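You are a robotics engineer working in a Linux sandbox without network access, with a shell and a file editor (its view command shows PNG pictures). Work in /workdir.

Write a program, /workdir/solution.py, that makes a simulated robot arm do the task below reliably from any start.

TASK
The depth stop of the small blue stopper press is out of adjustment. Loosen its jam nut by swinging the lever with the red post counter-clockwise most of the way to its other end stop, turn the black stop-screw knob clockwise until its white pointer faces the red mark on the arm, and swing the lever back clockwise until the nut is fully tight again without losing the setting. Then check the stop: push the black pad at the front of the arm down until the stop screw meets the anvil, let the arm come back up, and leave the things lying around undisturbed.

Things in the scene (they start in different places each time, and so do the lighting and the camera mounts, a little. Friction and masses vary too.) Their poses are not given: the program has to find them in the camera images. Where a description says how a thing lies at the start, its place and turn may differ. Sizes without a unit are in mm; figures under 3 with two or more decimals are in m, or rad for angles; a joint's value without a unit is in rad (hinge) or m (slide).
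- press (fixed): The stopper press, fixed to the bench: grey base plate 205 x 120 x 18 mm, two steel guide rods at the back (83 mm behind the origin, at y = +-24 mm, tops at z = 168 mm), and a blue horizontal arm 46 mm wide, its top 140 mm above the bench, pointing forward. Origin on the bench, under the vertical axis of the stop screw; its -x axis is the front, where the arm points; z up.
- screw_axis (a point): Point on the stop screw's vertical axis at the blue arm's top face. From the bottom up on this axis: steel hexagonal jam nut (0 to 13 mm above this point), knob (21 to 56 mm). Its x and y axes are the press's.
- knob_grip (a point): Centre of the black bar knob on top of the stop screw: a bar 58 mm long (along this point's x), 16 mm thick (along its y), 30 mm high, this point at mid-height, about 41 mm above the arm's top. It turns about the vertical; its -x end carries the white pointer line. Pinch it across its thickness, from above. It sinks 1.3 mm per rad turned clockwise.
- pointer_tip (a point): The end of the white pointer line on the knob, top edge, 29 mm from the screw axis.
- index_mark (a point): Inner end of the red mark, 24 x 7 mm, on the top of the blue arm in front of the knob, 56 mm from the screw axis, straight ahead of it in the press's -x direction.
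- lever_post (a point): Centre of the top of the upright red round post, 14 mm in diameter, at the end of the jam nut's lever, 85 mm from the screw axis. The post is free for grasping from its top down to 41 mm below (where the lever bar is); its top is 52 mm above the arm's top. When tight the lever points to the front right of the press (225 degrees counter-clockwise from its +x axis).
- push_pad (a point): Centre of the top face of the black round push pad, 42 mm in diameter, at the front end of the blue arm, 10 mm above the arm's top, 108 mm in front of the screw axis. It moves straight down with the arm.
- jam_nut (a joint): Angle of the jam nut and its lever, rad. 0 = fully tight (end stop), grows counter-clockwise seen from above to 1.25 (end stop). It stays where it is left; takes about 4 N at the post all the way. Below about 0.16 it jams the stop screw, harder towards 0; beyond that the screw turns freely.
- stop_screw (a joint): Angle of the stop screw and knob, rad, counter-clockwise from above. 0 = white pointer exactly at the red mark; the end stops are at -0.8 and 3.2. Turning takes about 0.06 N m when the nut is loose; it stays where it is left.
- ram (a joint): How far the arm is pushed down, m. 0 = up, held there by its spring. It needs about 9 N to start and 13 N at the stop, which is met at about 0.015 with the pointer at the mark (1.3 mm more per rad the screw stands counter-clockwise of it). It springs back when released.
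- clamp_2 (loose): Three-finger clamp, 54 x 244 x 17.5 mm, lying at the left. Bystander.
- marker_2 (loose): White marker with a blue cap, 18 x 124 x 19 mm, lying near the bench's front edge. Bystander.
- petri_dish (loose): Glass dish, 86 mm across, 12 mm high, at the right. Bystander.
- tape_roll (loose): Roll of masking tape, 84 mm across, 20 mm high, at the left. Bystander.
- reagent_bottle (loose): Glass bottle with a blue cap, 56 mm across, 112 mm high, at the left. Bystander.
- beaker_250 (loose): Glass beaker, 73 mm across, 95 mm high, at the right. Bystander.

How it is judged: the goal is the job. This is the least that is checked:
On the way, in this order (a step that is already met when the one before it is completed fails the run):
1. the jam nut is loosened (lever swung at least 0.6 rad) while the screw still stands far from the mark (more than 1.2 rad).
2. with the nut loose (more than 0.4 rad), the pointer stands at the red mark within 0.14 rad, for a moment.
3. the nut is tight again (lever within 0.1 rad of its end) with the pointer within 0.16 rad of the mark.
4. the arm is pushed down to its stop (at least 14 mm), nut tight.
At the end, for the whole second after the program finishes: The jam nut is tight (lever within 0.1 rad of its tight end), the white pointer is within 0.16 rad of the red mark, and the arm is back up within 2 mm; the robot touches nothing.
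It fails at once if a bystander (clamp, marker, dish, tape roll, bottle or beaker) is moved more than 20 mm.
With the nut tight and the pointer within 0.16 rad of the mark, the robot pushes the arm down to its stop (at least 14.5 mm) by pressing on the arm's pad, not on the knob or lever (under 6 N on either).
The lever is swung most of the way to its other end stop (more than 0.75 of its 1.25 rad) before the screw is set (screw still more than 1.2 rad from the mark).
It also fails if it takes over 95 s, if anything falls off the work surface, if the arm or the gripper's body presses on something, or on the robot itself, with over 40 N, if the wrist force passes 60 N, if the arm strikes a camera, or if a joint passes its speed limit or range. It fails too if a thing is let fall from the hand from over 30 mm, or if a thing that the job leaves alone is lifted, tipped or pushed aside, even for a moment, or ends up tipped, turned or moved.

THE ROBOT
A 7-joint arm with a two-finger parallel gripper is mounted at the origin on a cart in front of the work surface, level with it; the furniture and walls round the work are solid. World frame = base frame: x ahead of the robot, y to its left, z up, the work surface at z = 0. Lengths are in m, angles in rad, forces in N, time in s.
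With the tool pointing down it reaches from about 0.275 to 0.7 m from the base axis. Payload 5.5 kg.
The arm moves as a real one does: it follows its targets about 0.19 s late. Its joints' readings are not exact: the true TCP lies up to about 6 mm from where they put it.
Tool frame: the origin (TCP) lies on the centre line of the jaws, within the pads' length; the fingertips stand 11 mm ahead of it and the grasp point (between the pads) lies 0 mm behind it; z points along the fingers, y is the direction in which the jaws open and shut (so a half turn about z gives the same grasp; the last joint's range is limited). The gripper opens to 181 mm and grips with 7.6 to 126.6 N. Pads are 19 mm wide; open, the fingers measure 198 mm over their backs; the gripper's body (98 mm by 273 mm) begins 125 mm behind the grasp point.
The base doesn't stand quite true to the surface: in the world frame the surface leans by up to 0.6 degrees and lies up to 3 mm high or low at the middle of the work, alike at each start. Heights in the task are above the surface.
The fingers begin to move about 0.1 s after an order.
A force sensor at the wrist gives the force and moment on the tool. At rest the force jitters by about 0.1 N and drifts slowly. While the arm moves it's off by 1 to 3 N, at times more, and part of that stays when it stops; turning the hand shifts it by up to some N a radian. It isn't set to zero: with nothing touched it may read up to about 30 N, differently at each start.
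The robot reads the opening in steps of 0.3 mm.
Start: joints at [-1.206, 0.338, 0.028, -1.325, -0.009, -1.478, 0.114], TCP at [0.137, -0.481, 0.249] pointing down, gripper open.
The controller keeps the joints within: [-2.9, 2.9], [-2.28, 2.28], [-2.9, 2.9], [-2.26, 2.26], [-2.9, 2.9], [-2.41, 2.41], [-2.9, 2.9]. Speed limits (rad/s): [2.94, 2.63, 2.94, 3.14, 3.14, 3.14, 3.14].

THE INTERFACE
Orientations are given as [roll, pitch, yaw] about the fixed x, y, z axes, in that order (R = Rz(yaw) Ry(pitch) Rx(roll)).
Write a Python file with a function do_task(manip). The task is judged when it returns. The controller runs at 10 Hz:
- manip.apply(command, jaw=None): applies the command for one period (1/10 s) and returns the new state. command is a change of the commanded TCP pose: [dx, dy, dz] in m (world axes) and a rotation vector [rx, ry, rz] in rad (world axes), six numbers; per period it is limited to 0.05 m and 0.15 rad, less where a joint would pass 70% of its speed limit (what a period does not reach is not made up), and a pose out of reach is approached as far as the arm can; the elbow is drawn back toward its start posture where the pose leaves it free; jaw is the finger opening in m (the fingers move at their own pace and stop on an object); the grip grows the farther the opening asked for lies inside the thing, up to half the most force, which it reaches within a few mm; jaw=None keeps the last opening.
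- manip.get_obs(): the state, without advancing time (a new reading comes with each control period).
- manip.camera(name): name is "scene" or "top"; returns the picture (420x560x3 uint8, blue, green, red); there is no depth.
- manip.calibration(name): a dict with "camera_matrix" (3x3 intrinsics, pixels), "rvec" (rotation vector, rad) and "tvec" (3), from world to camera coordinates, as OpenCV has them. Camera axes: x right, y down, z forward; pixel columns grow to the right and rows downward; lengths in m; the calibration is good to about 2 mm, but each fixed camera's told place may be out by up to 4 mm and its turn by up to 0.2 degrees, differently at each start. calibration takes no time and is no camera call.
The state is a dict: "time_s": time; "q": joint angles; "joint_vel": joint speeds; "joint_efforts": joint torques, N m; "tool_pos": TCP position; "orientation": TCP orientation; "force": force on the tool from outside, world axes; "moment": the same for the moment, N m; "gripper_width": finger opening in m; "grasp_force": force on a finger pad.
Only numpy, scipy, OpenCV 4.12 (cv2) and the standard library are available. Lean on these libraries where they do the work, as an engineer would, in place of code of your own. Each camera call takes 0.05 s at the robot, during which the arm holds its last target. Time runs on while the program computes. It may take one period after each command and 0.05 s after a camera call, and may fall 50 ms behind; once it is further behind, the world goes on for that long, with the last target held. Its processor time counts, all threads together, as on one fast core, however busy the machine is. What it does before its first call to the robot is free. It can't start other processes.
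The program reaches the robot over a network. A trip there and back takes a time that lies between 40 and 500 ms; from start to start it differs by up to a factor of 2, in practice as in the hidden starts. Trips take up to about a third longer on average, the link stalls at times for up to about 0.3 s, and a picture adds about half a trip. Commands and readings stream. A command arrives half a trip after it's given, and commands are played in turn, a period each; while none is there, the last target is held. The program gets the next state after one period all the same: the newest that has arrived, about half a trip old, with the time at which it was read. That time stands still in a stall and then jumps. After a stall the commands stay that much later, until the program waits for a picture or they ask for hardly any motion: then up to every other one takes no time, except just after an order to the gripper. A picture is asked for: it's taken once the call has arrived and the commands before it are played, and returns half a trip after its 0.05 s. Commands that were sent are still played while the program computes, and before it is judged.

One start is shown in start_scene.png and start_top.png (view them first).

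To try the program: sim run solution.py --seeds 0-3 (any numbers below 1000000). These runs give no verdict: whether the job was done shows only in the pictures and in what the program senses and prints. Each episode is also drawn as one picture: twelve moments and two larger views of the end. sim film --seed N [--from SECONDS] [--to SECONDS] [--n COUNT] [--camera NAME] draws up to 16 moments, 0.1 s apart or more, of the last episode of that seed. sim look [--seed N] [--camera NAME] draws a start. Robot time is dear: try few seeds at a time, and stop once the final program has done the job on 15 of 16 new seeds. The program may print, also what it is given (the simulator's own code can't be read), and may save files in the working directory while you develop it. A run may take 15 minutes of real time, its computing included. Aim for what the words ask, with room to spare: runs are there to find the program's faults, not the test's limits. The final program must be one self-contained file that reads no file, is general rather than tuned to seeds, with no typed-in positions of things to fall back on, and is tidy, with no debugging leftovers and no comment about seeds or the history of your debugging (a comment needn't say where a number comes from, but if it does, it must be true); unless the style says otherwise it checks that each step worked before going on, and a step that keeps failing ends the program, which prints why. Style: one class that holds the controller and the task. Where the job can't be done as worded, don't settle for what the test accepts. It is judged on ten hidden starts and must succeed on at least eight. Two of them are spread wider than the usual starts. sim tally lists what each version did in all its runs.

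View /workdir/start_scene.png

View /workdir/start_top.png

```bash
cd /workdir; ls -la; sim --help; sim run --help; sim look --help; sim film --help; nproc; python3 -c "import cv2,scipy,numpy;print(cv2.__version__,scipy.__version__,numpy.__version__)"
```

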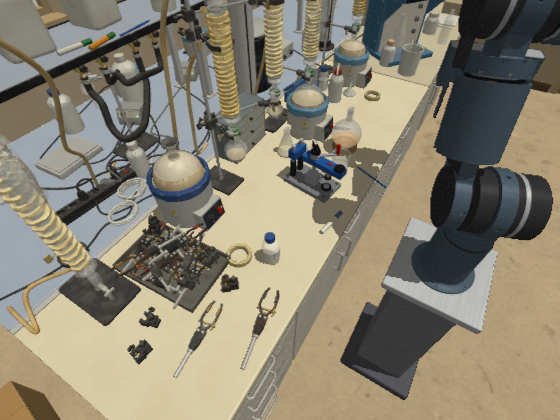

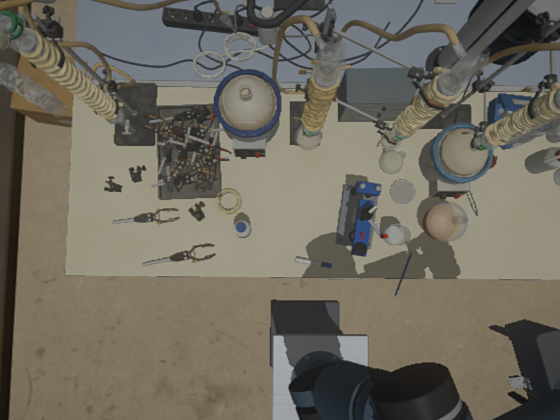

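```text
total 704
drwxr-xr-x  3 agent agent   4096 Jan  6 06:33 .
drwxr-xr-x 23 root  root    4096 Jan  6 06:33 ..
drwxr-xr-x  2 agent agent   4096 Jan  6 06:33 pics
-rw-r--r--  1 agent agent 403258 Jan  1  1970 start_scene.png
-rw-r--r--  1 agent agent 302347 Jan  1  1970 start_top.png
usage: sim [-h] {run,look,film,tally} ...

positional arguments:
  {run,look,film,tally}

options:
  -h, --help            show this help message and exit
usage: sim run [-h] [--seeds SEEDS] [--film] program

positional arguments:
  program

options:
  -h, --help     show this help message and exit
  --seeds SEEDS
  --film
usage: sim look [-h] [--seed SEED] [--camera CAMERA]

options:
  -h, --help       show this help message and exit
  --seed SEED
  --camera CAMERA
usage: sim film [-h] [--seed SEED] [--from START] [--to STOP] [--n N]
                [--camera CAMERA]

options:
  -h, --help       show this help message and exit
  --seed SEED
  --from START
  --to STOP
  --n N
  --camera CAMERA
4
4.12.0 1.16.1 2.3.5
```

```bash
cd /workdir; python3 -c "
import cv2,numpy as np
a=cv2.imread('start_scene.png')[125:215,265:365];b=cv2.imread('start_top.png')[170:260,315:415]
cv2.imwrite('z.png',np.hstack([cv2.resize(x,None,fx=8,fy=8,interpolation=cv2.INTER_CUBIC) for x in(a,b)]))"; sim look --seed 1; sim look --seed 2 --camera top; ls pics
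```

View /workdir/z.png

```text
picture: /workdir/pics/look_1.png
picture: /workdir/pics/look_2.png
look_1.png
look_2.png
```

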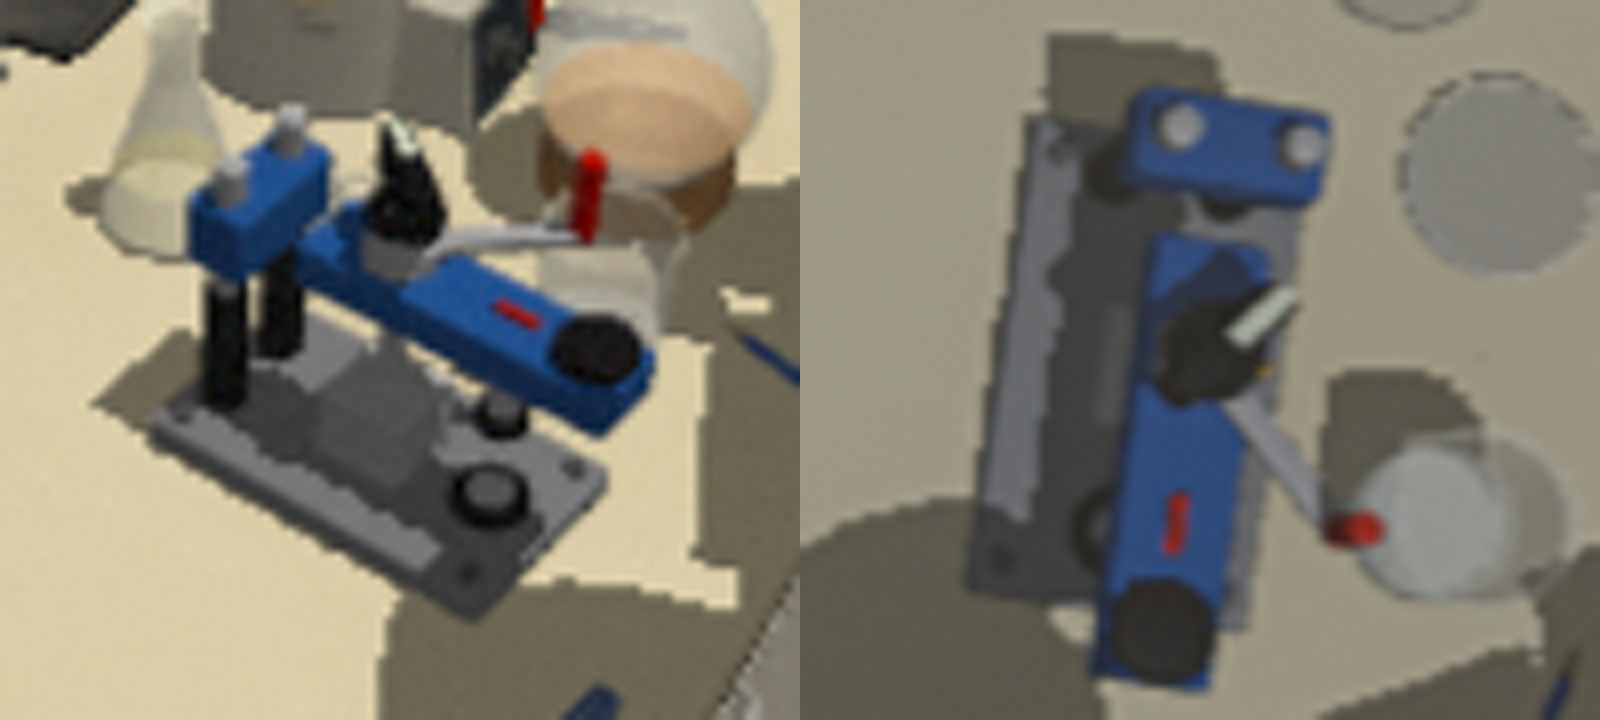

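```bash
cd /workdir; mkdir -p data; cat > grab.py <<'E'
import numpy as np, pickle, time, os
def do_task(m):
    d={}
    for n in("scene","top"):
        d[n]=m.camera(n); d[n+'_cal']=m.calibration(n)
    d['top2']=m.camera('top')
    d['obs']=m.get_obs()
    k=len(os.listdir('data'))
    pickle.dump(d,open('data/g_%d_%d.pkl'%(time.time()*1000%1e9,k),'wb'))
    print(d['obs']); print(d['scene_cal'],d['top_cal'])
E
sim run grab.py --seeds 0-11; ls data pics
```

View /workdir/pics/look_1.png

```text
seed 0: ran (1.67 s)
  peaks (forces smoothed over 0.04 s; joint_speed as a share of its limit): {'wrist_N': 0.05, 'joint_speed': 0.0}
  printed:
    {'time_s': 0.35, 'q': array([-1.20622506,  0.33870364,  0.02807749, -1.32557228, -0.00920079,
           -1.47848399,  0.11408238]), 'joint_vel': array([ 7.14615886e-07, -8.66310880e-04,  2.28425836e-03,  6.48171122e-04,
            1.35324193e-03,  1.52694889e-04, -5.42526120e-04]), 'joint_efforts': array([ 1.21615834e-03, -7.69615588e+01, -3.29153434e+00,  2.57812903e+01,
           -1.73965680e+00,  5.27810131e-02,  1.30150385e-02]), 'tool_pos': array([ 0.13707521, -0.4805477 ,  0.2490253 ]), 'orientation': array([-3.14154475e+00,  1.05194742e-03, -1.29296656e+00]), 'force': array([  3.6483731 ,   6.75895507, -11.06955907]), 'moment': array([ 0.23409151, -0.01902136,  0.06569939]), 'grasp_force': 0.0, 'gripper_width': 0.180958}
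    {'camera_matrix': array([[325.7791463 ,   0.        , 281.71625325],
           [  0.        , 325.7791463 , 207.66949754],
           [  0.        ,   0.        ,   1.        ]]), 'rvec': array([ 0.62445797, -2.72396748,  1.00539643]), 'tvec': array([0.51554663, 0.1674749 , 1.09996928])} {'camera_matrix': array([[425.32259613,   0.        , 282.08671621],
           [  0.        , 425.32259613, 217.66654613],
           [  0.        ,   0.        ,   1.        ]]), 'rvec': array([ 2.18694795, -2.17824618,  0.07631362]), 'tvec': array([0.1521481 , 0.5513753 , 1.40959344])}
seed 1: ran (1.8 s)
  peaks (forces smoothed over 0.04 s; joint_speed as a share of its limit): {'wrist_N': 0.05, 'joint_speed': 0.0}
  printed:
    {'time_s': 0.4667, 'q': array([-1.20619835,  0.33866958,  0.02808584, -1.32555275, -0.00919147,
           -1.47850409,  0.1140837 ]), 'joint_vel': array([-0.000275  , -0.00130402, -0.00037827, -0.0005372 ,  0.00144005,
           -0.00064021,  0.00074962]), 'joint_efforts': array([-6.47518097e-03, -7.88741822e+01, -3.29359296e+00,  2.57793526e+01,
           -1.74526736e+00,  3.34205664e-02, -1.46367999e-03]), 'tool_pos': array([ 0.13709706, -0.48054467,  0.24904813]), 'orientation': array([-3.14152990e+00,  1.01988194e-03, -1.29293433e+00]), 'force': array([ 0.9241611 , -6.35031899, -2.76702639]), 'moment': array([ 0.01107654, -0.00107582,  0.00852678]), 'grasp_force': 0.0, 'gripper_width': 0.180958}
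    {'camera_matrix': array([[325.7791463 ,   0.        , 281.71625325],
           [  0.        , 325.7791463 , 207.66949754],
           [  0.        ,   0.        ,   1.        ]]), 'rvec': array([ 0.70822936, -2.69928894,  0.99583954]), 'tvec': array([0.55867195, 0.18778443, 1.09464248])} {'camera_matrix': array([[425.32259613,   0.        , 282.08671621],
           [  0.        , 425.32259613, 217.66654613],
           [  0.        ,   0.        ,   1.        ]]), 'rvec': array([ 2.176873  , -2.21930467,  0.05596482]), 'tvec': array([0.14372816, 0.51507622, 1.42067487])}
seed 2: ran (1.72 s)
  peaks (forces smoothed over 0.04 s; joint_speed as a share of its limit): {'wrist_N': 0.05, 'joint_speed': 0.0}
  printed:
    {'time_s': 0.3917, 'q': array([-1.20619461,  0.33868534,  0.02807623, -1.32554431, -0.00923004,
           -1.47850541,  0.11408955]), 'joint_vel': array([-0.00102073,  0.00064896,  0.00127817,  0.00264486,  0.0015289 ,
            0.00125519, -0.00302227]), 'joint_efforts': array([-3.58468573e-03, -7.76510840e+01, -3.29521713e+00,  2.57770875e+01,
           -1.74898777e+00,  4.01447114e-02, -5.73947856e-03]), 'tool_pos': array([ 0.13707913, -0.48055351,  0.24904615]), 'orientation': array([-3.14157180e+00,  1.02384995e-03, -1.29294204e+00]), 'force': array([-0.19702974, -2.32503756, -9.50052029]), 'moment': array([ 0.0529602 , -0.14127233,  0.04264124]), 'grasp_force': 0.0, 'gripper_width': 0.180958}
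    {'camera_matrix': array([[325.7791463 ,   0.        , 281.71625325],
           [  0.        , 325.7791463 , 207.66949754],
           [  0.        ,   0.        ,   1.        ]]), 'rvec': array([ 0.69531074, -2.71080094,  1.00059077]), 'tvec': array([0.52018307, 0.19305937, 1.10077235])} {'camera_matrix': array([[425.32259613,   0.        , 282.08671621],
           [  0.        , 425.32259613, 217.66654613],
           [  0.        ,   0.        ,   1.        ]]), 'rvec': array([ 2.14982997, -2.21405058,  0.06664408]), 'tvec': array([0.15753149, 0.52963035, 1.4357156 ])}
seed 3: ran (1.72 s)
  peaks (forces smoothed over 0.04 s; joint_speed as a share of its limit): {'wrist_N': 0.05, 'joint_speed': 0.0}
  printed:
    {'time_s': 0.4, 'q': array([-1.20618888,  0.33867831,  0.02808546, -1.32555117, -0.00920915,
           -1.47849223,  0.11413099]), 'joint_vel': array([-0.00139614, -0.00014617, -0.00228166,  0.00126384, -0.00192473,
           -0.00028887,  0.00049953]), 'joint_efforts': array([ 5.65871607e-03, -7.77709465e+01, -3.31149840e+00,  2.57820516e+01,
           -1.73409076e+00,  4.82533982e-02,  1.03771223e-02]), 'tool_pos': array([ 0.13709628, -0.48055147,  0.24904547]), 'orientation': array([-3.14154679e+00,  1.01320972e-03, -1.29297091e+00]), 'force': array([3.18164008, 0.00633247, 0.54569365]), 'moment': array([-0.00878828, -0.04186494,  0.03066384]), 'grasp_force': 0.0, 'gripper_width': 0.180958}
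    {'camera_matrix': array([[325.7791463 ,   0.        , 281.71625325],
           [  0.        , 325.7791463 , 207.66949754],
           [  0.        ,   0.        ,   1.        ]]), 'rvec': array([ 0.72661798, -2.70972958,  1.00148583]), 'tvec': array([0.53039265, 0.20018797, 1.10744945])} {'camera_matrix': array([[425.32259613,   0.        , 282.08671621],
           [  0.        , 425.32259613, 217.66654613],
           [  0.        ,   0.        ,   1.        ]]), 'rvec': array([ 2.17453156, -2.20269671,  0.05173096]), 'tvec': array([0.14999886, 0.52826272, 1.43689731])}
seed 4: ran (1.64 s)
  peaks (forces smoothed over 0.04 s; joint_speed as a share of its limit): {'wrist_N': 0.05, 'joint_speed': 0.0}
  printed:
    {'time_s': 0.325, 'q': array([-1.20618994,  0.33867664,  0.02808124, -1.32557079, -0.00920571,
           -1.47850595,  0.11409145]), 'joint_vel': array([-0.00048653,  0.00210802,  0.00035243,  0.0011448 , -0.00038   ,
           -0.00014804, -0.00026906]), 'joint_efforts': array([ 7.15706143e-03, -7.65569921e+01, -3.29094652e+00,  2.57939625e+01,
           -1.73654675e+00,  4.52996489e-02,  1.08181240e-03]), 'tool_pos': array([ 0.13708923, -0.48053702,  0.2490394 ]), 'orientation': array([-3.14154838e+00,  1.04493682e-03, -1.29293653e+00]), 'force': array([-8.10949383, -0.72532495, -2.43631812]), 'moment': array([-0.0287409 ,  0.22659211,  0.05773728]), 'grasp_force': 0.0, 'gripper_width': 0.180958}
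    {'camera_matrix': array([[325.7791463 ,   0.        , 281.71625325],
           [  0.        , 325.7791463 , 207.66949754],
           [  0.        ,   0.        ,   1.        ]]), 'rvec': array([ 0.69490583, -2.71548023,  1.00158591]), 'tvec': array([0.53970733, 0.19149328, 1.12203042])} {'camera_matrix': array([[425.32259613,   0.        , 282.08671621],
           [  0.        , 425.32259613, 217.66654613],
           [  0.        ,   0.        ,   1.        ]]), 'rvec': array([ 2.14970732, -2.21855893,  0.08522862]), 'tvec': array([0.14844642, 0.55285383, 1.40372464])}
seed 5: ran (1.78 s)
  peaks (forces smoothed over 0.04 s; joint_speed as a share of its limit): {'wrist_N': 0.05, 'joint_speed': 0.0}
  printed:
    {'time_s': 0.45, 'q': array([-1.20620774,  0.33864443,  0.02809225, -1.32555413, -0.0091928 ,
           -1.47853556,  0.11408688]), 'joint_vel': array([ 0.00090338, -0.00148257, -0.0012785 , -0.00019666,  0.00065595,
           -0.00074538,  0.0003179 ]), 'joint_efforts': array([ 7.29156327e-03, -7.85869191e+01, -3.29917862e+00,  2.57852742e+01,
           -1.73566991e+00,  4.14282420e-02,  9.10517192e-03]), 'tool_pos': array([ 0.13709031, -0.48053402,  0.24905996]), 'orientation': array([-3.14153066e+00,  1.02749549e-03, -1.29294073e+00]), 'force': array([ 1.37159317, -7.77533715, -1.47801911]), 'moment': array([-0.53187982, -0.05590637, -0.23426172]), 'grasp_force': 0.0, 'gripper_width': 0.180958}
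    {'camera_matrix': array([[325.7791463 ,   0.        , 281.71625325],
           [  0.        , 325.7791463 , 207.66949754],
           [  0.        ,   0.        ,   1.        ]]), 'rvec': array([ 0.69682105, -2.67730323,  1.02960974]), 'tvec': array([0.55881894, 0.20590171, 1.09357681])} {'camera_matrix': array([[425.32259613,   0.        , 282.08671621],
           [  0.        , 425.32259613, 217.66654613],
           [  0.        ,   0.        ,   1.        ]]), 'rvec': array([ 2.15895289, -2.19951283,  0.08609389]), 'tvec': array([0.14856215, 0.53879501, 1.43143565])}
seed 6: ran (1.74 s)
  peaks (forces smoothed over 0.04 s; joint_speed as a share of its limit): {'wrist_N': 0.05, 'joint_speed': 0.0}
  printed:
    {'time_s': 0.4083, 'q': array([-1.20621502,  0.33866938,  0.02807657, -1.32554985, -0.00922754,
           -1.4784661 ,  0.11409033]), 'joint_vel': array([ 3.15767208e-03, -4.05352109e-04,  3.82332693e-03,  7.62807926e-04,
            8.79542399e-04, -7.62751631e-04, -9.89667535e-05]), 'joint_efforts': array([ 3.92335216e-03, -7.79177653e+01, -3.30751716e+00,  2.57835904e+01,
           -1.74845186e+00,  3.42416138e-02,  9.08688186e-03]), 'tool_pos': array([ 0.13707661, -0.48057065,  0.24905196]), 'orientation': array([-3.14156399e+00,  9.74702674e-04, -1.29296308e+00]), 'force': array([-3.38740711,  8.89018876,  1.0271702 ]), 'moment': array([ 0.28943675,  0.13316253, -0.25441358]), 'grasp_force': 0.0, 'gripper_width': 0.180958}
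    {'camera_matrix': array([[325.7791463 ,   0.        , 281.71625325],
           [  0.        , 325.7791463 , 207.66949754],
           [  0.        ,   0.        ,   1.        ]]), 'rvec': array([ 0.64766614, -2.7119289 ,  1.00700074]), 'tvec': array([0.55227429, 0.18375679, 1.123038  ])} {'camera_matrix': array([[425.32259613,   0.        , 282.08671621],
           [  0.        , 425.32259613, 217.66654613],
           [  0.        ,   0.        ,   1.        ]]), 'rvec': array([ 2.20737924, -2.15768696,  0.06259328]), 'tvec': array([0.12082776, 0.53297658, 1.43642092])}
seed 7: ran (1.71 s)
  peaks (forces smoothed over 0.04 s; joint_speed as a share of its limit): {'wrist_N': 0.05, 'joint_speed': 0.0}
  printed:
    {'time_s': 0.3833, 'q': array([-1.20618436,  0.33869941,  0.0280691 , -1.32555865, -0.00920286,
           -1.47849181,  0.11409409]), 'joint_vel': array([-0.00137988, -0.00027625, -0.00083101, -0.00202584,  0.00014159,
           -0.00074532,  0.00227864]), 'joint_efforts': array([ 9.75392928e-03, -7.75168820e+01, -3.30589534e+00,  2.57938433e+01,
           -1.72516592e+00,  2.93702265e-02,  1.74739458e-03]), 'tool_pos': array([ 0.13709087, -0.480546  ,  0.24903272]), 'orientation': array([-3.14154858e+00,  1.04149322e-03, -1.29294543e+00]), 'force': array([ 1.88986962, -6.25061398,  0.72438608]), 'moment': array([-0.15111067, -0.05621316, -0.06384773]), 'grasp_force': 0.0, 'gripper_width': 0.180958}
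    {'camera_matrix': array([[325.7791463 ,   0.        , 281.71625325],
           [  0.        , 325.7791463 , 207.66949754],
           [  0.        ,   0.        ,   1.        ]]), 'rvec': array([ 0.69793786, -2.67195173,  1.03668166]), 'tvec': array([0.53255064, 0.21732481, 1.0827517 ])} {'camera_matrix': array([[425.32259613,   0.        , 282.08671621],
           [  0.        , 425.32259613, 217.66654613],
           [  0.        ,   0.        ,   1.        ]]), 'rvec': array([ 2.18739468, -2.22267448,  0.08303139]), 'tvec': array([0.1243315 , 0.52417945, 1.41693868])}
seed 8: ran (1.65 s)
  peaks (forces smoothed over 0.04 s; joint_speed as a share of its limit): {'wrist_N': 0.05, 'joint_speed': 0.0}
  printed:
    {'time_s': 0.3333, 'q': array([-1.20619458,  0.33868322,  0.02810898, -1.32552568, -0.00922754,
           -1.47850751,  0.11410756]), 'joint_vel': array([-7.89598207e-04,  1.46730528e-03,  2.30488238e-03,  7.60569628e-05,
            3.75517025e-04, -5.74413305e-04, -8.32721779e-04]), 'joint_efforts': array([ 9.60257296e-03, -7.67030201e+01, -3.29475759e+00,  2.57719054e+01,
           -1.73018140e+00,  3.40658191e-02, -7.85641877e-03]), 'tool_pos': array([ 0.13709987, -0.48055895,  0.24905202]), 'orientation': array([-3.14155646e+00,  1.00654734e-03, -1.29292951e+00]), 'force': array([-0.2594232 ,  0.10261487,  5.68665403]), 'moment': array([ 0.08974542, -0.03842983,  0.00610203]), 'grasp_force': 0.0, 'gripper_width': 0.180958}
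    {'camera_matrix': array([[325.7791463 ,   0.        , 281.71625325],
           [  0.        , 325.7791463 , 207.66949754],
           [  0.        ,   0.        ,   1.        ]]), 'rvec': array([ 0.75797252, -2.66685574,  1.02499742]), 'tvec': array([0.54054226, 0.23219236, 1.10503957])} {'camera_matrix': array([[425.32259613,   0.        , 282.08671621],
           [  0.        , 425.32259613, 217.66654613],
           [  0.        ,   0.        ,   1.        ]]), 'rvec': array([ 2.151339  , -2.21233844,  0.10133806]), 'tvec': array([0.14612827, 0.54104331, 1.42089323])}
seed 9: ran (1.77 s)
  peaks (forces smoothed over 0.04 s; joint_speed as a share of its limit): {'wrist_N': 0.05, 'joint_speed': 0.0}
  printed:
    {'time_s': 0.4417, 'q': array([-1.20621947,  0.33868131,  0.02809716, -1.32552551, -0.00921297,
           -1.47852193,  0.11410971]), 'joint_vel': array([-0.00200023,  0.00143735, -0.00140245,  0.00047964,  0.00088364,
            0.00025231, -0.00158829]), 'joint_efforts': array([ 7.36198866e-03, -7.84537342e+01, -3.28990330e+00,  2.57954674e+01,
           -1.73903696e+00,  4.32849435e-02,  1.63559356e-03]), 'tool_pos': array([ 0.13708545, -0.48055468,  0.24905267]), 'orientation': array([-3.14154742e+00,  1.02011813e-03, -1.29296905e+00]), 'force': array([-3.48527471, -2.2998976 , -4.69774927]), 'moment': array([-0.06725149,  0.02349881,  0.04362813]), 'grasp_force': 0.0, 'gripper_width': 0.180958}
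    {'camera_matrix': array([[325.7791463 ,   0.        , 281.71625325],
           [  0.        , 325.7791463 , 207.66949754],
           [  0.        ,   0.        ,   1.        ]]), 'rvec': array([ 0.62618638, -2.70714525,  1.05879358]), 'tvec': array([0.51568429, 0.19050915, 1.11872969])} {'camera_matrix': array([[425.32259613,   0.        , 282.08671621],
           [  0.        , 425.32259613, 217.66654613],
           [  0.        ,   0.        ,   1.        ]]), 'rvec': array([ 2.18092587, -2.15870697,  0.0710892 ]), 'tvec': array([0.15261427, 0.54309886, 1.42357858])}
seed 10: ran (1.67 s)
  peaks (forces smoothed over 0.04 s; joint_speed as a share of its limit): {'wrist_N': 0.05, 'joint_speed': 0.0}
  printed:
    {'time_s': 0.3417, 'q': array([-1.20620987,  0.33869287,  0.02806045, -1.3255453 , -0.00922264,
           -1.47850671,  0.11411338]), 'joint_vel': array([ 5.16534788e-04, -4.45101091e-04,  1.45144477e-03,  2.04623309e-03,
            2.43222822e-03, -1.46266167e-05, -2.33994584e-03]), 'joint_efforts': array([ 1.59484071e-02, -7.68362093e+01, -3.28696849e+00,  2.57879094e+01,
           -1.73319680e+00,  4.35989326e-02,  9.04454000e-03]), 'tool_pos': array([ 0.13706618, -0.48055361,  0.24904233]), 'orientation': array([-3.14157064e+00,  1.03401834e-03, -1.29299669e+00]), 'force': array([ 2.30081257, 11.60689611,  6.86305144]), 'moment': array([-0.12632443,  0.26848851, -0.41096004]), 'grasp_force': 0.0, 'gripper_width': 0.180958}
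    {'camera_matrix': array([[325.7791463 ,   0.        , 281.71625325],
           [  0.        , 325.7791463 , 207.66949754],
           [  0.        ,   0.        ,   1.        ]]), 'rvec': array([ 0.76058565, -2.67781381,  1.02578503]), 'tvec': array([0.53282406, 0.21428927, 1.09440834])} {'camera_matrix': array([[425.32259613,   0.        , 282.08671621],
           [  0.        , 425.32259613, 217.66654613],
           [  0.        ,   0.        ,   1.        ]]), 'rvec': array([ 2.16063829, -2.22334818,  0.08335078]), 'tvec': array([0.13432267, 0.52976842, 1.44276644])}
seed 11: ran (1.79 s)
  peaks (forces smoothed over 0.04 s; joint_speed as a share of its limit): {'wrist_N': 0.05, 'joint_speed': 0.0}
  printed:
    {'time_s': 0.4583, 'q': array([-1.20619837,  0.33866569,  0.02810473, -1.32553064, -0.00922269,
           -1.47848075,  0.11410375]), 'joint_vel': array([-0.00044474, -0.00019299,  0.00330908,  0.00158219,  0.00355264,
            0.00028797,  0.00025382]), 'joint_efforts': array([ 8.00054853e-03, -7.87475975e+01, -3.30378030e+00,  2.57920913e+01,
           -1.73796854e+00,  4.55386727e-02,  2.60586095e-03]), 'tool_pos': array([ 0.13710197, -0.48056884,  0.24905889]), 'orientation': array([-3.14154906e+00,  9.67850555e-04, -1.29293392e+00]), 'force': array([-5.23559011,  3.38712252, -4.01435446]), 'moment': array([ 0.02265757, -0.00309736, -0.01961121]), 'grasp_force': 0.0, 'gripper_width': 0.180958}
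    {'camera_matrix': array([[325.7791463 ,   0.        , 281.71625325],
           [  0.        , 325.7791463 , 207.66949754],
           [  0.        ,   0.        ,   1.        ]]), 'rvec': array([ 0.74324682, -2.70246483,  0.9996562 ]), 'tvec': array([0.52823755, 0.1952735 , 1.12286294])} {'camera_matrix': array([[425.32259613,   0.        , 282.08671621],
           [  0.        , 425.32259613, 217.66654613],
           [  0.        ,   0.        ,   1.        ]]), 'rvec': array([ 2.18211621, -2.16176667,  0.09370208]), 'tvec': array([0.13871503, 0.55734022, 1.39499923])}
12 run
data:
g_217279966_0.pkl
g_217280887_1.pkl
g_217281587_2.pkl
g_217281946_3.pkl
g_217290360_4.pkl
g_217291204_5.pkl
g_217291780_6.pkl
g_217292854_7.pkl
g_217299744_8.pkl
g_217299770_9.pkl
g_217299887_10.pkl
g_217302459_11.pkl

pics:
look_1.png
look_2.png
```

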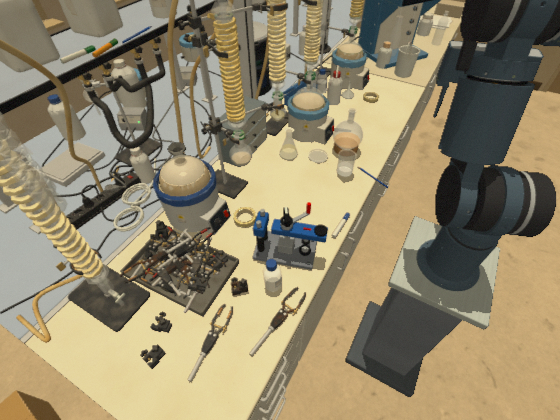

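```bash
cd /workdir; cat > mont.py <<'E'
import cv2,numpy as np,pickle,glob
D=[pickle.load(open(f,'rb')) for f in sorted(glob.glob('data/g_*'))]
for n,(y0,y1,x0,x1) in dict(top=(130,300,200,470),scene=(110,300,200,410)).items():
    T=[cv2.resize(d[n][y0:y1,x0:x1],None,fx=2,fy=2,interpolation=cv2.INTER_CUBIC) for d in D]
    cv2.imwrite('m_%s.png'%n,np.vstack([np.hstack(T[i:i+4]) for i in(0,4,8)]))
for d in D[:3]:
  print(np.std(d['top'].astype(float)-d['top2']))
  for n in('top','scene'):
    c=d[n+'_cal'];R=cv2.Rodrigues(c['rvec'])[0];print(n,-R.T@c['tvec'])
E
python3 mont.py
```

View /workdir/m_top.png

View /workdir/m_scene.png

```text
1.0697338971305874
top [0.44853564 0.13809347 1.44361503]
scene [0.20476609 0.76880728 0.95531446]
1.0673213793532252
top [0.43315686 0.13139642 1.4702768 ]
scene [0.18545917 0.74906627 0.9612839 ]
0.9981729326368547
top [0.44629713 0.14952487 1.44657479]
scene [0.18944251 0.75102889 0.95070276]
```

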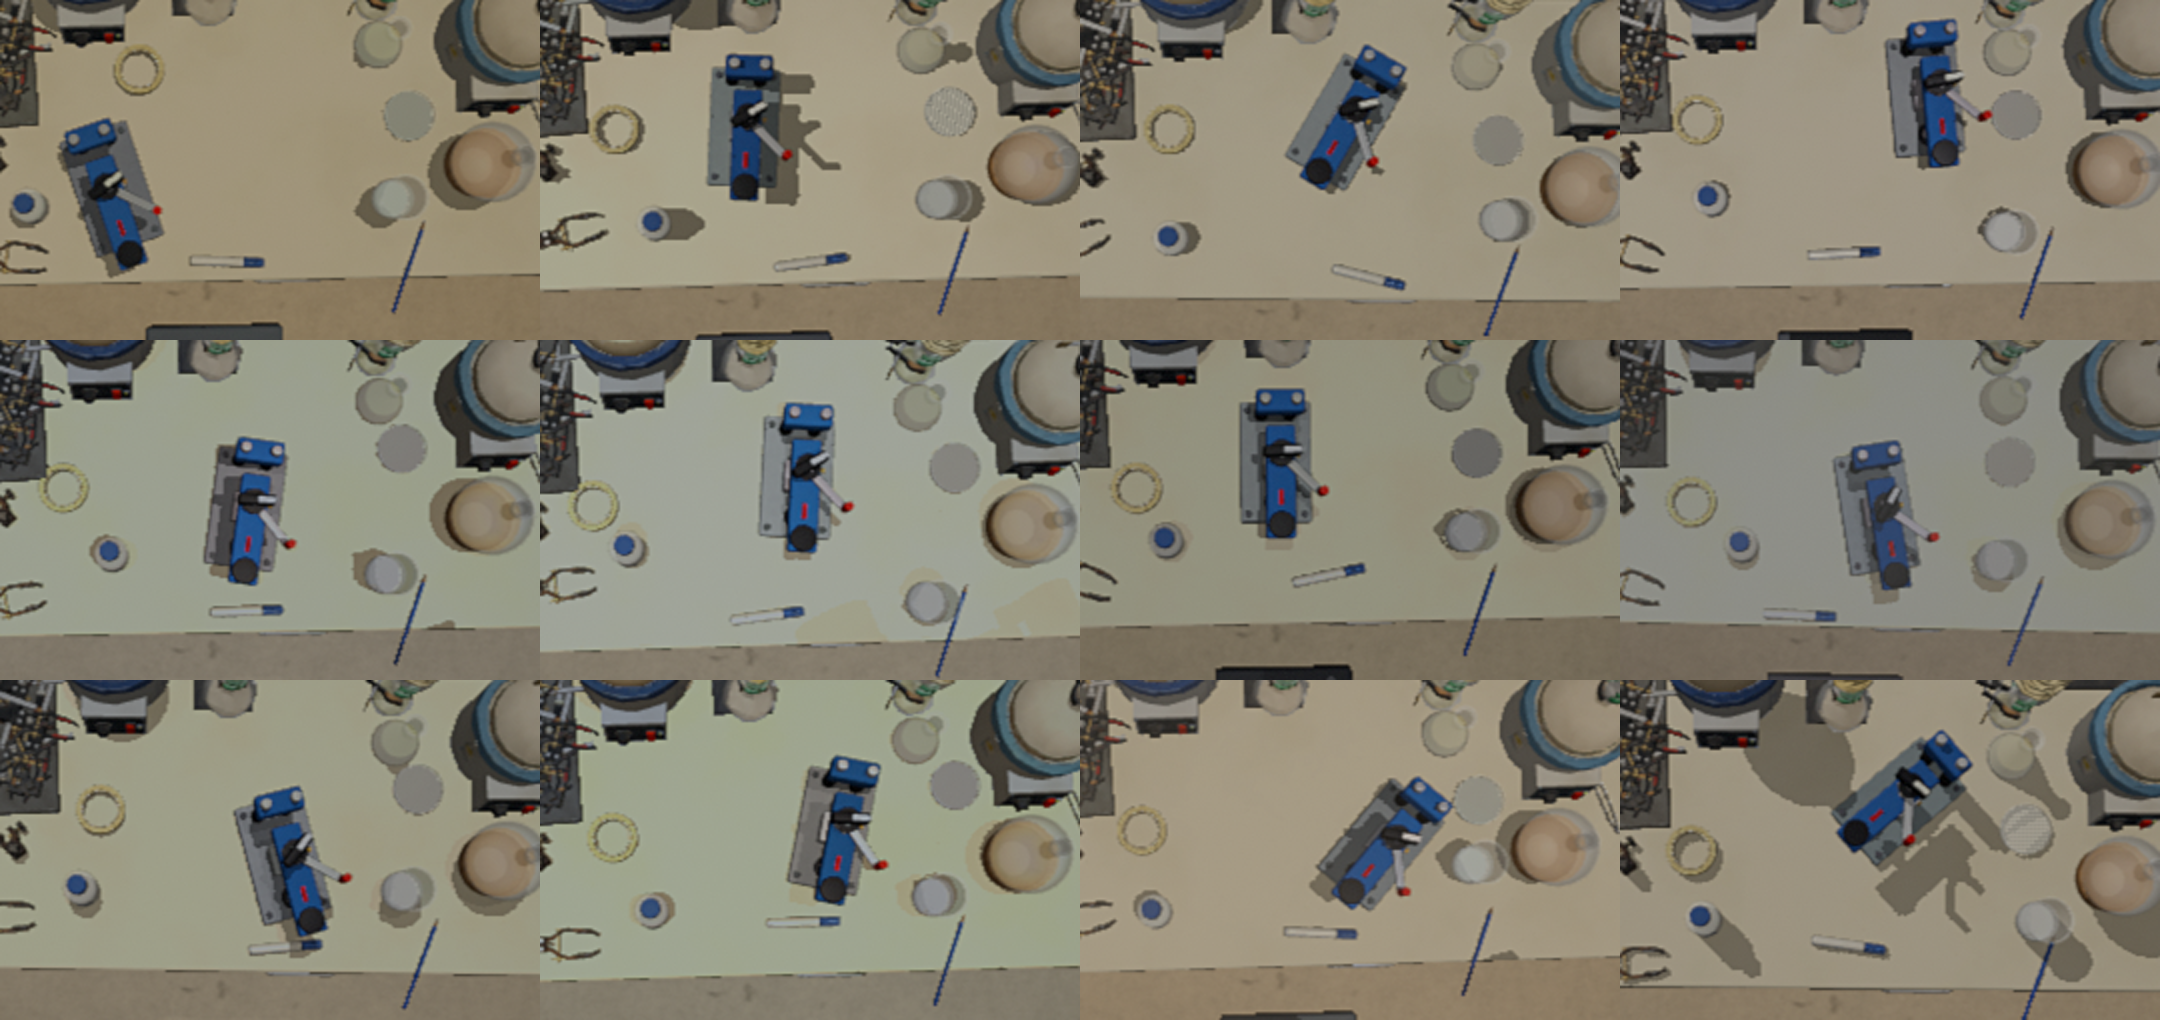

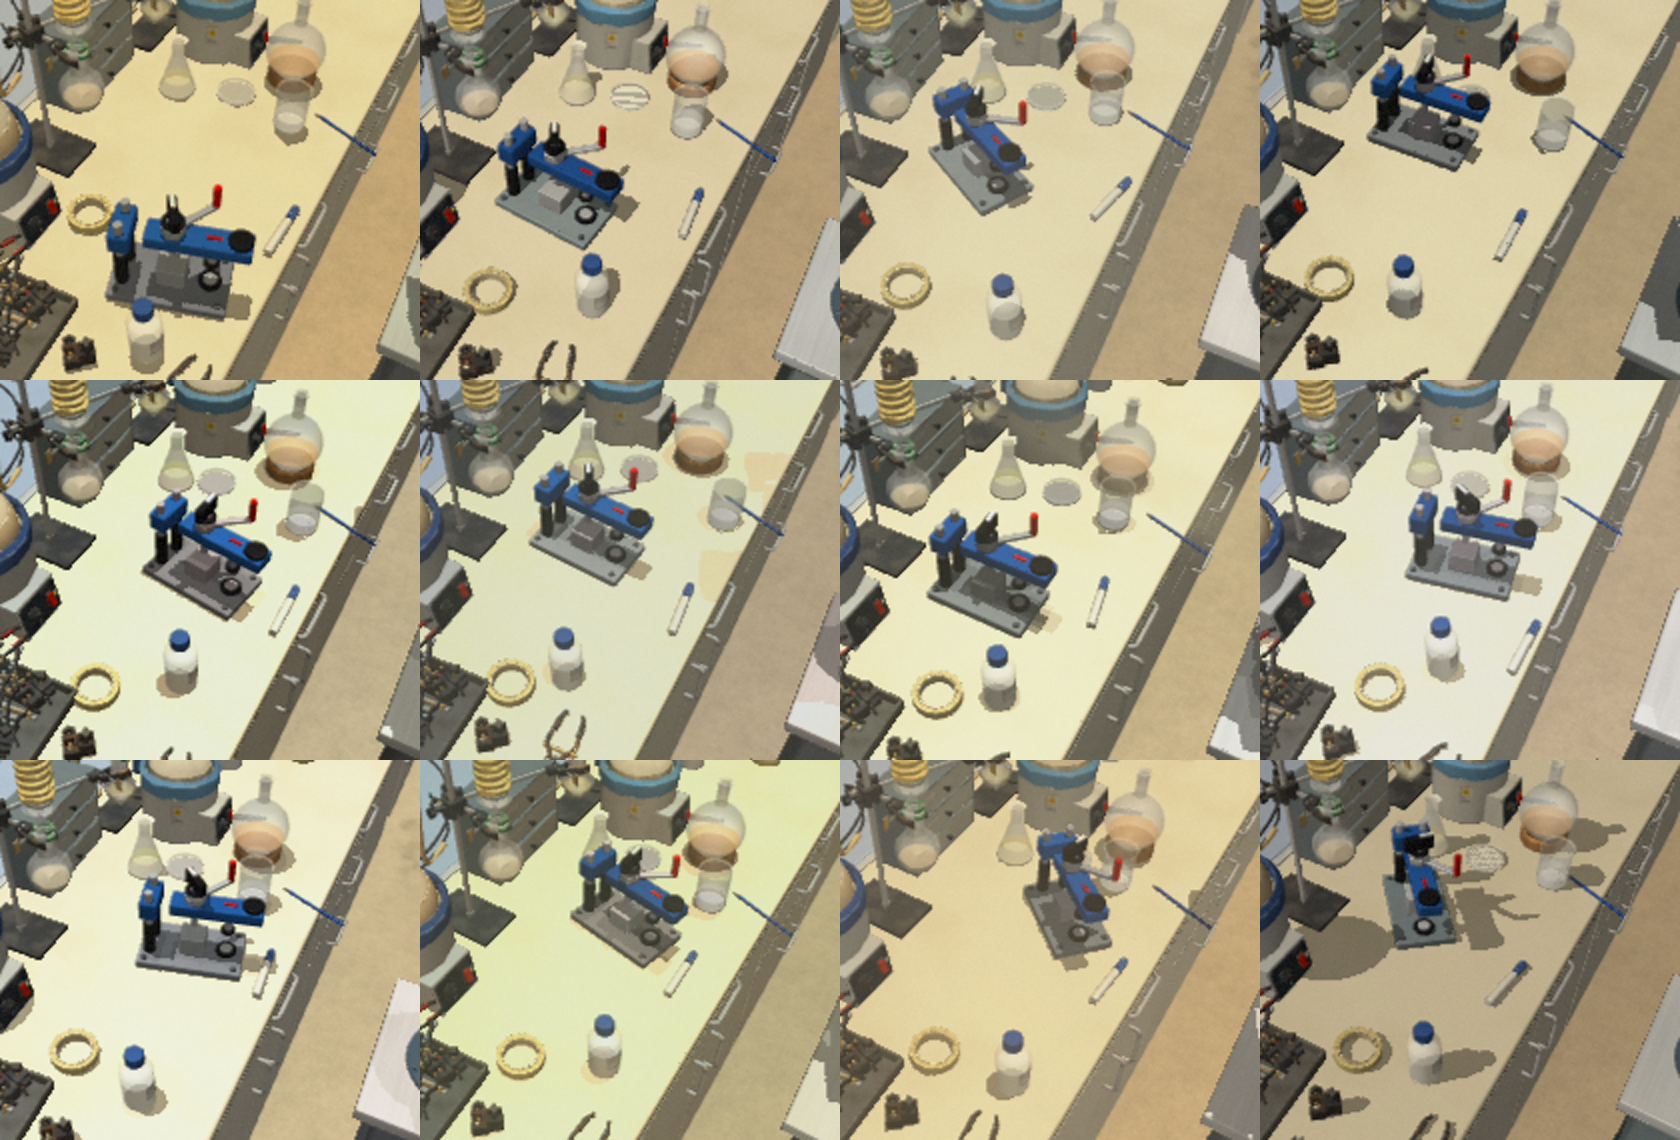

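```bash
cd /workdir; cat > rect.py <<'E'
import cv2,numpy as np,pickle,glob,time
D=[pickle.load(open(f,'rb')) for f in sorted(glob.glob('data/g_*'))]
def proj(c,P):
    R=cv2.Rodrigues(c['rvec'])[0];p=(P@R.T+c['tvec'])@c['camera_matrix'].T
    return p[...,:2]/p[...,2:]
def warp(im,c,pose,z,xs,ys):
    X,Y=np.meshgrid(xs,ys,indexing='ij');cs,sn=np.cos(pose[2]),np.sin(pose[2])
    P=np.stack([pose[0]+cs*X-sn*Y,pose[1]+sn*X+cs*Y,0*X+z],-1)
    return cv2.remap(im,proj(c,P).astype(np.float32),None,cv2.INTER_CUBIC)
def feats(im):
    b,g,r=np.moveaxis(im.astype(np.float32),2,0)
    return np.dstack([np.clip(((b-r)/(b+r+20)-.1)/.2,0,1),np.clip(((r-np.maximum(g,b))/(r+g+20)-.15)/.2,0,1)])
def coarse(d):
    xs=np.arange(.1,.95,.004);ys=np.arange(-.6,.6,.004)
    F=warp(feats(d['top']),d['top_cal'],(0,0,0),.14,xs,ys)[...,0].copy()
    u=np.arange(-36,37)*.004;X,Y=np.meshgrid(u,u,indexing='ij');best=(-9,)
    for a in np.arange(-np.pi,np.pi,.04):
        x=np.cos(a)*X+np.sin(a)*Y;y=-np.sin(a)*X+np.cos(a)*Y
        T=((abs(y)<.023)&(x>-.13)&(x<.05)&(np.hypot(x+.108,y)>.021)&(np.hypot(x,y)>.02))|((abs(x-.083)<.02)&(abs(y)<.04))
        M=cv2.matchTemplate(F,T.astype(np.float32),cv2.TM_CCOEFF_NORMED);i,j=np.unravel_index(M.argmax(),M.shape)
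        best=max(best,(M[i,j],xs[i+36],ys[j+36],a))
    return best
if __name__=='__main__':
  T=[];PP=[]
  for d in D:
    t=time.time();b=coarse(d);print(np.round(b,3),time.time()-t);PP.append(b[1:])
    im=warp(d['top'],d['top_cal'],b[1:],.14,np.arange(.13,-.16,-.0005),np.arange(.07,-.09,-.0005))
    for x in np.arange(20,580,40): cv2.line(im,(0,int(x)),(10,int(x)),(0,255,255))
    cv2.drawMarker(im,(140,260),(0,255,255));T.append(im)
  pickle.dump(PP,open('pp.pkl','wb'))
  cv2.imwrite('z.png',np.vstack([np.hstack(T[:6]),np.hstack(T[6:])]))
E
python3 rect.py
```

View /workdir/z.png

```text
[ 1.     0.664 -0.076 -1.502] 0.2581522464752197
[ 1.     0.804 -0.144 -0.102] 0.24247312545776367
[1.    0.284 0.232 3.098] 0.2431504726409912
[ 1.     0.368 -0.424 -2.262] 0.22536301612854004
[1.    0.276 0.208 1.778] 0.19500088691711426
[1.    0.332 0.204 1.898] 0.2480912208557129
[ 1.     0.6   -0.132  0.898] 0.2525627613067627
[ 1.     0.804 -0.08  -0.022] 0.23511171340942383
[ 1.     0.8   -0.016  0.138] 0.26168370246887207
[ 1.     0.376 -0.416  0.858] 0.2370586395263672
[ 1.     0.792 -0.168 -3.022] 0.1739976406097412
[1.    0.288 0.22  0.698] 0.2329094409942627
```

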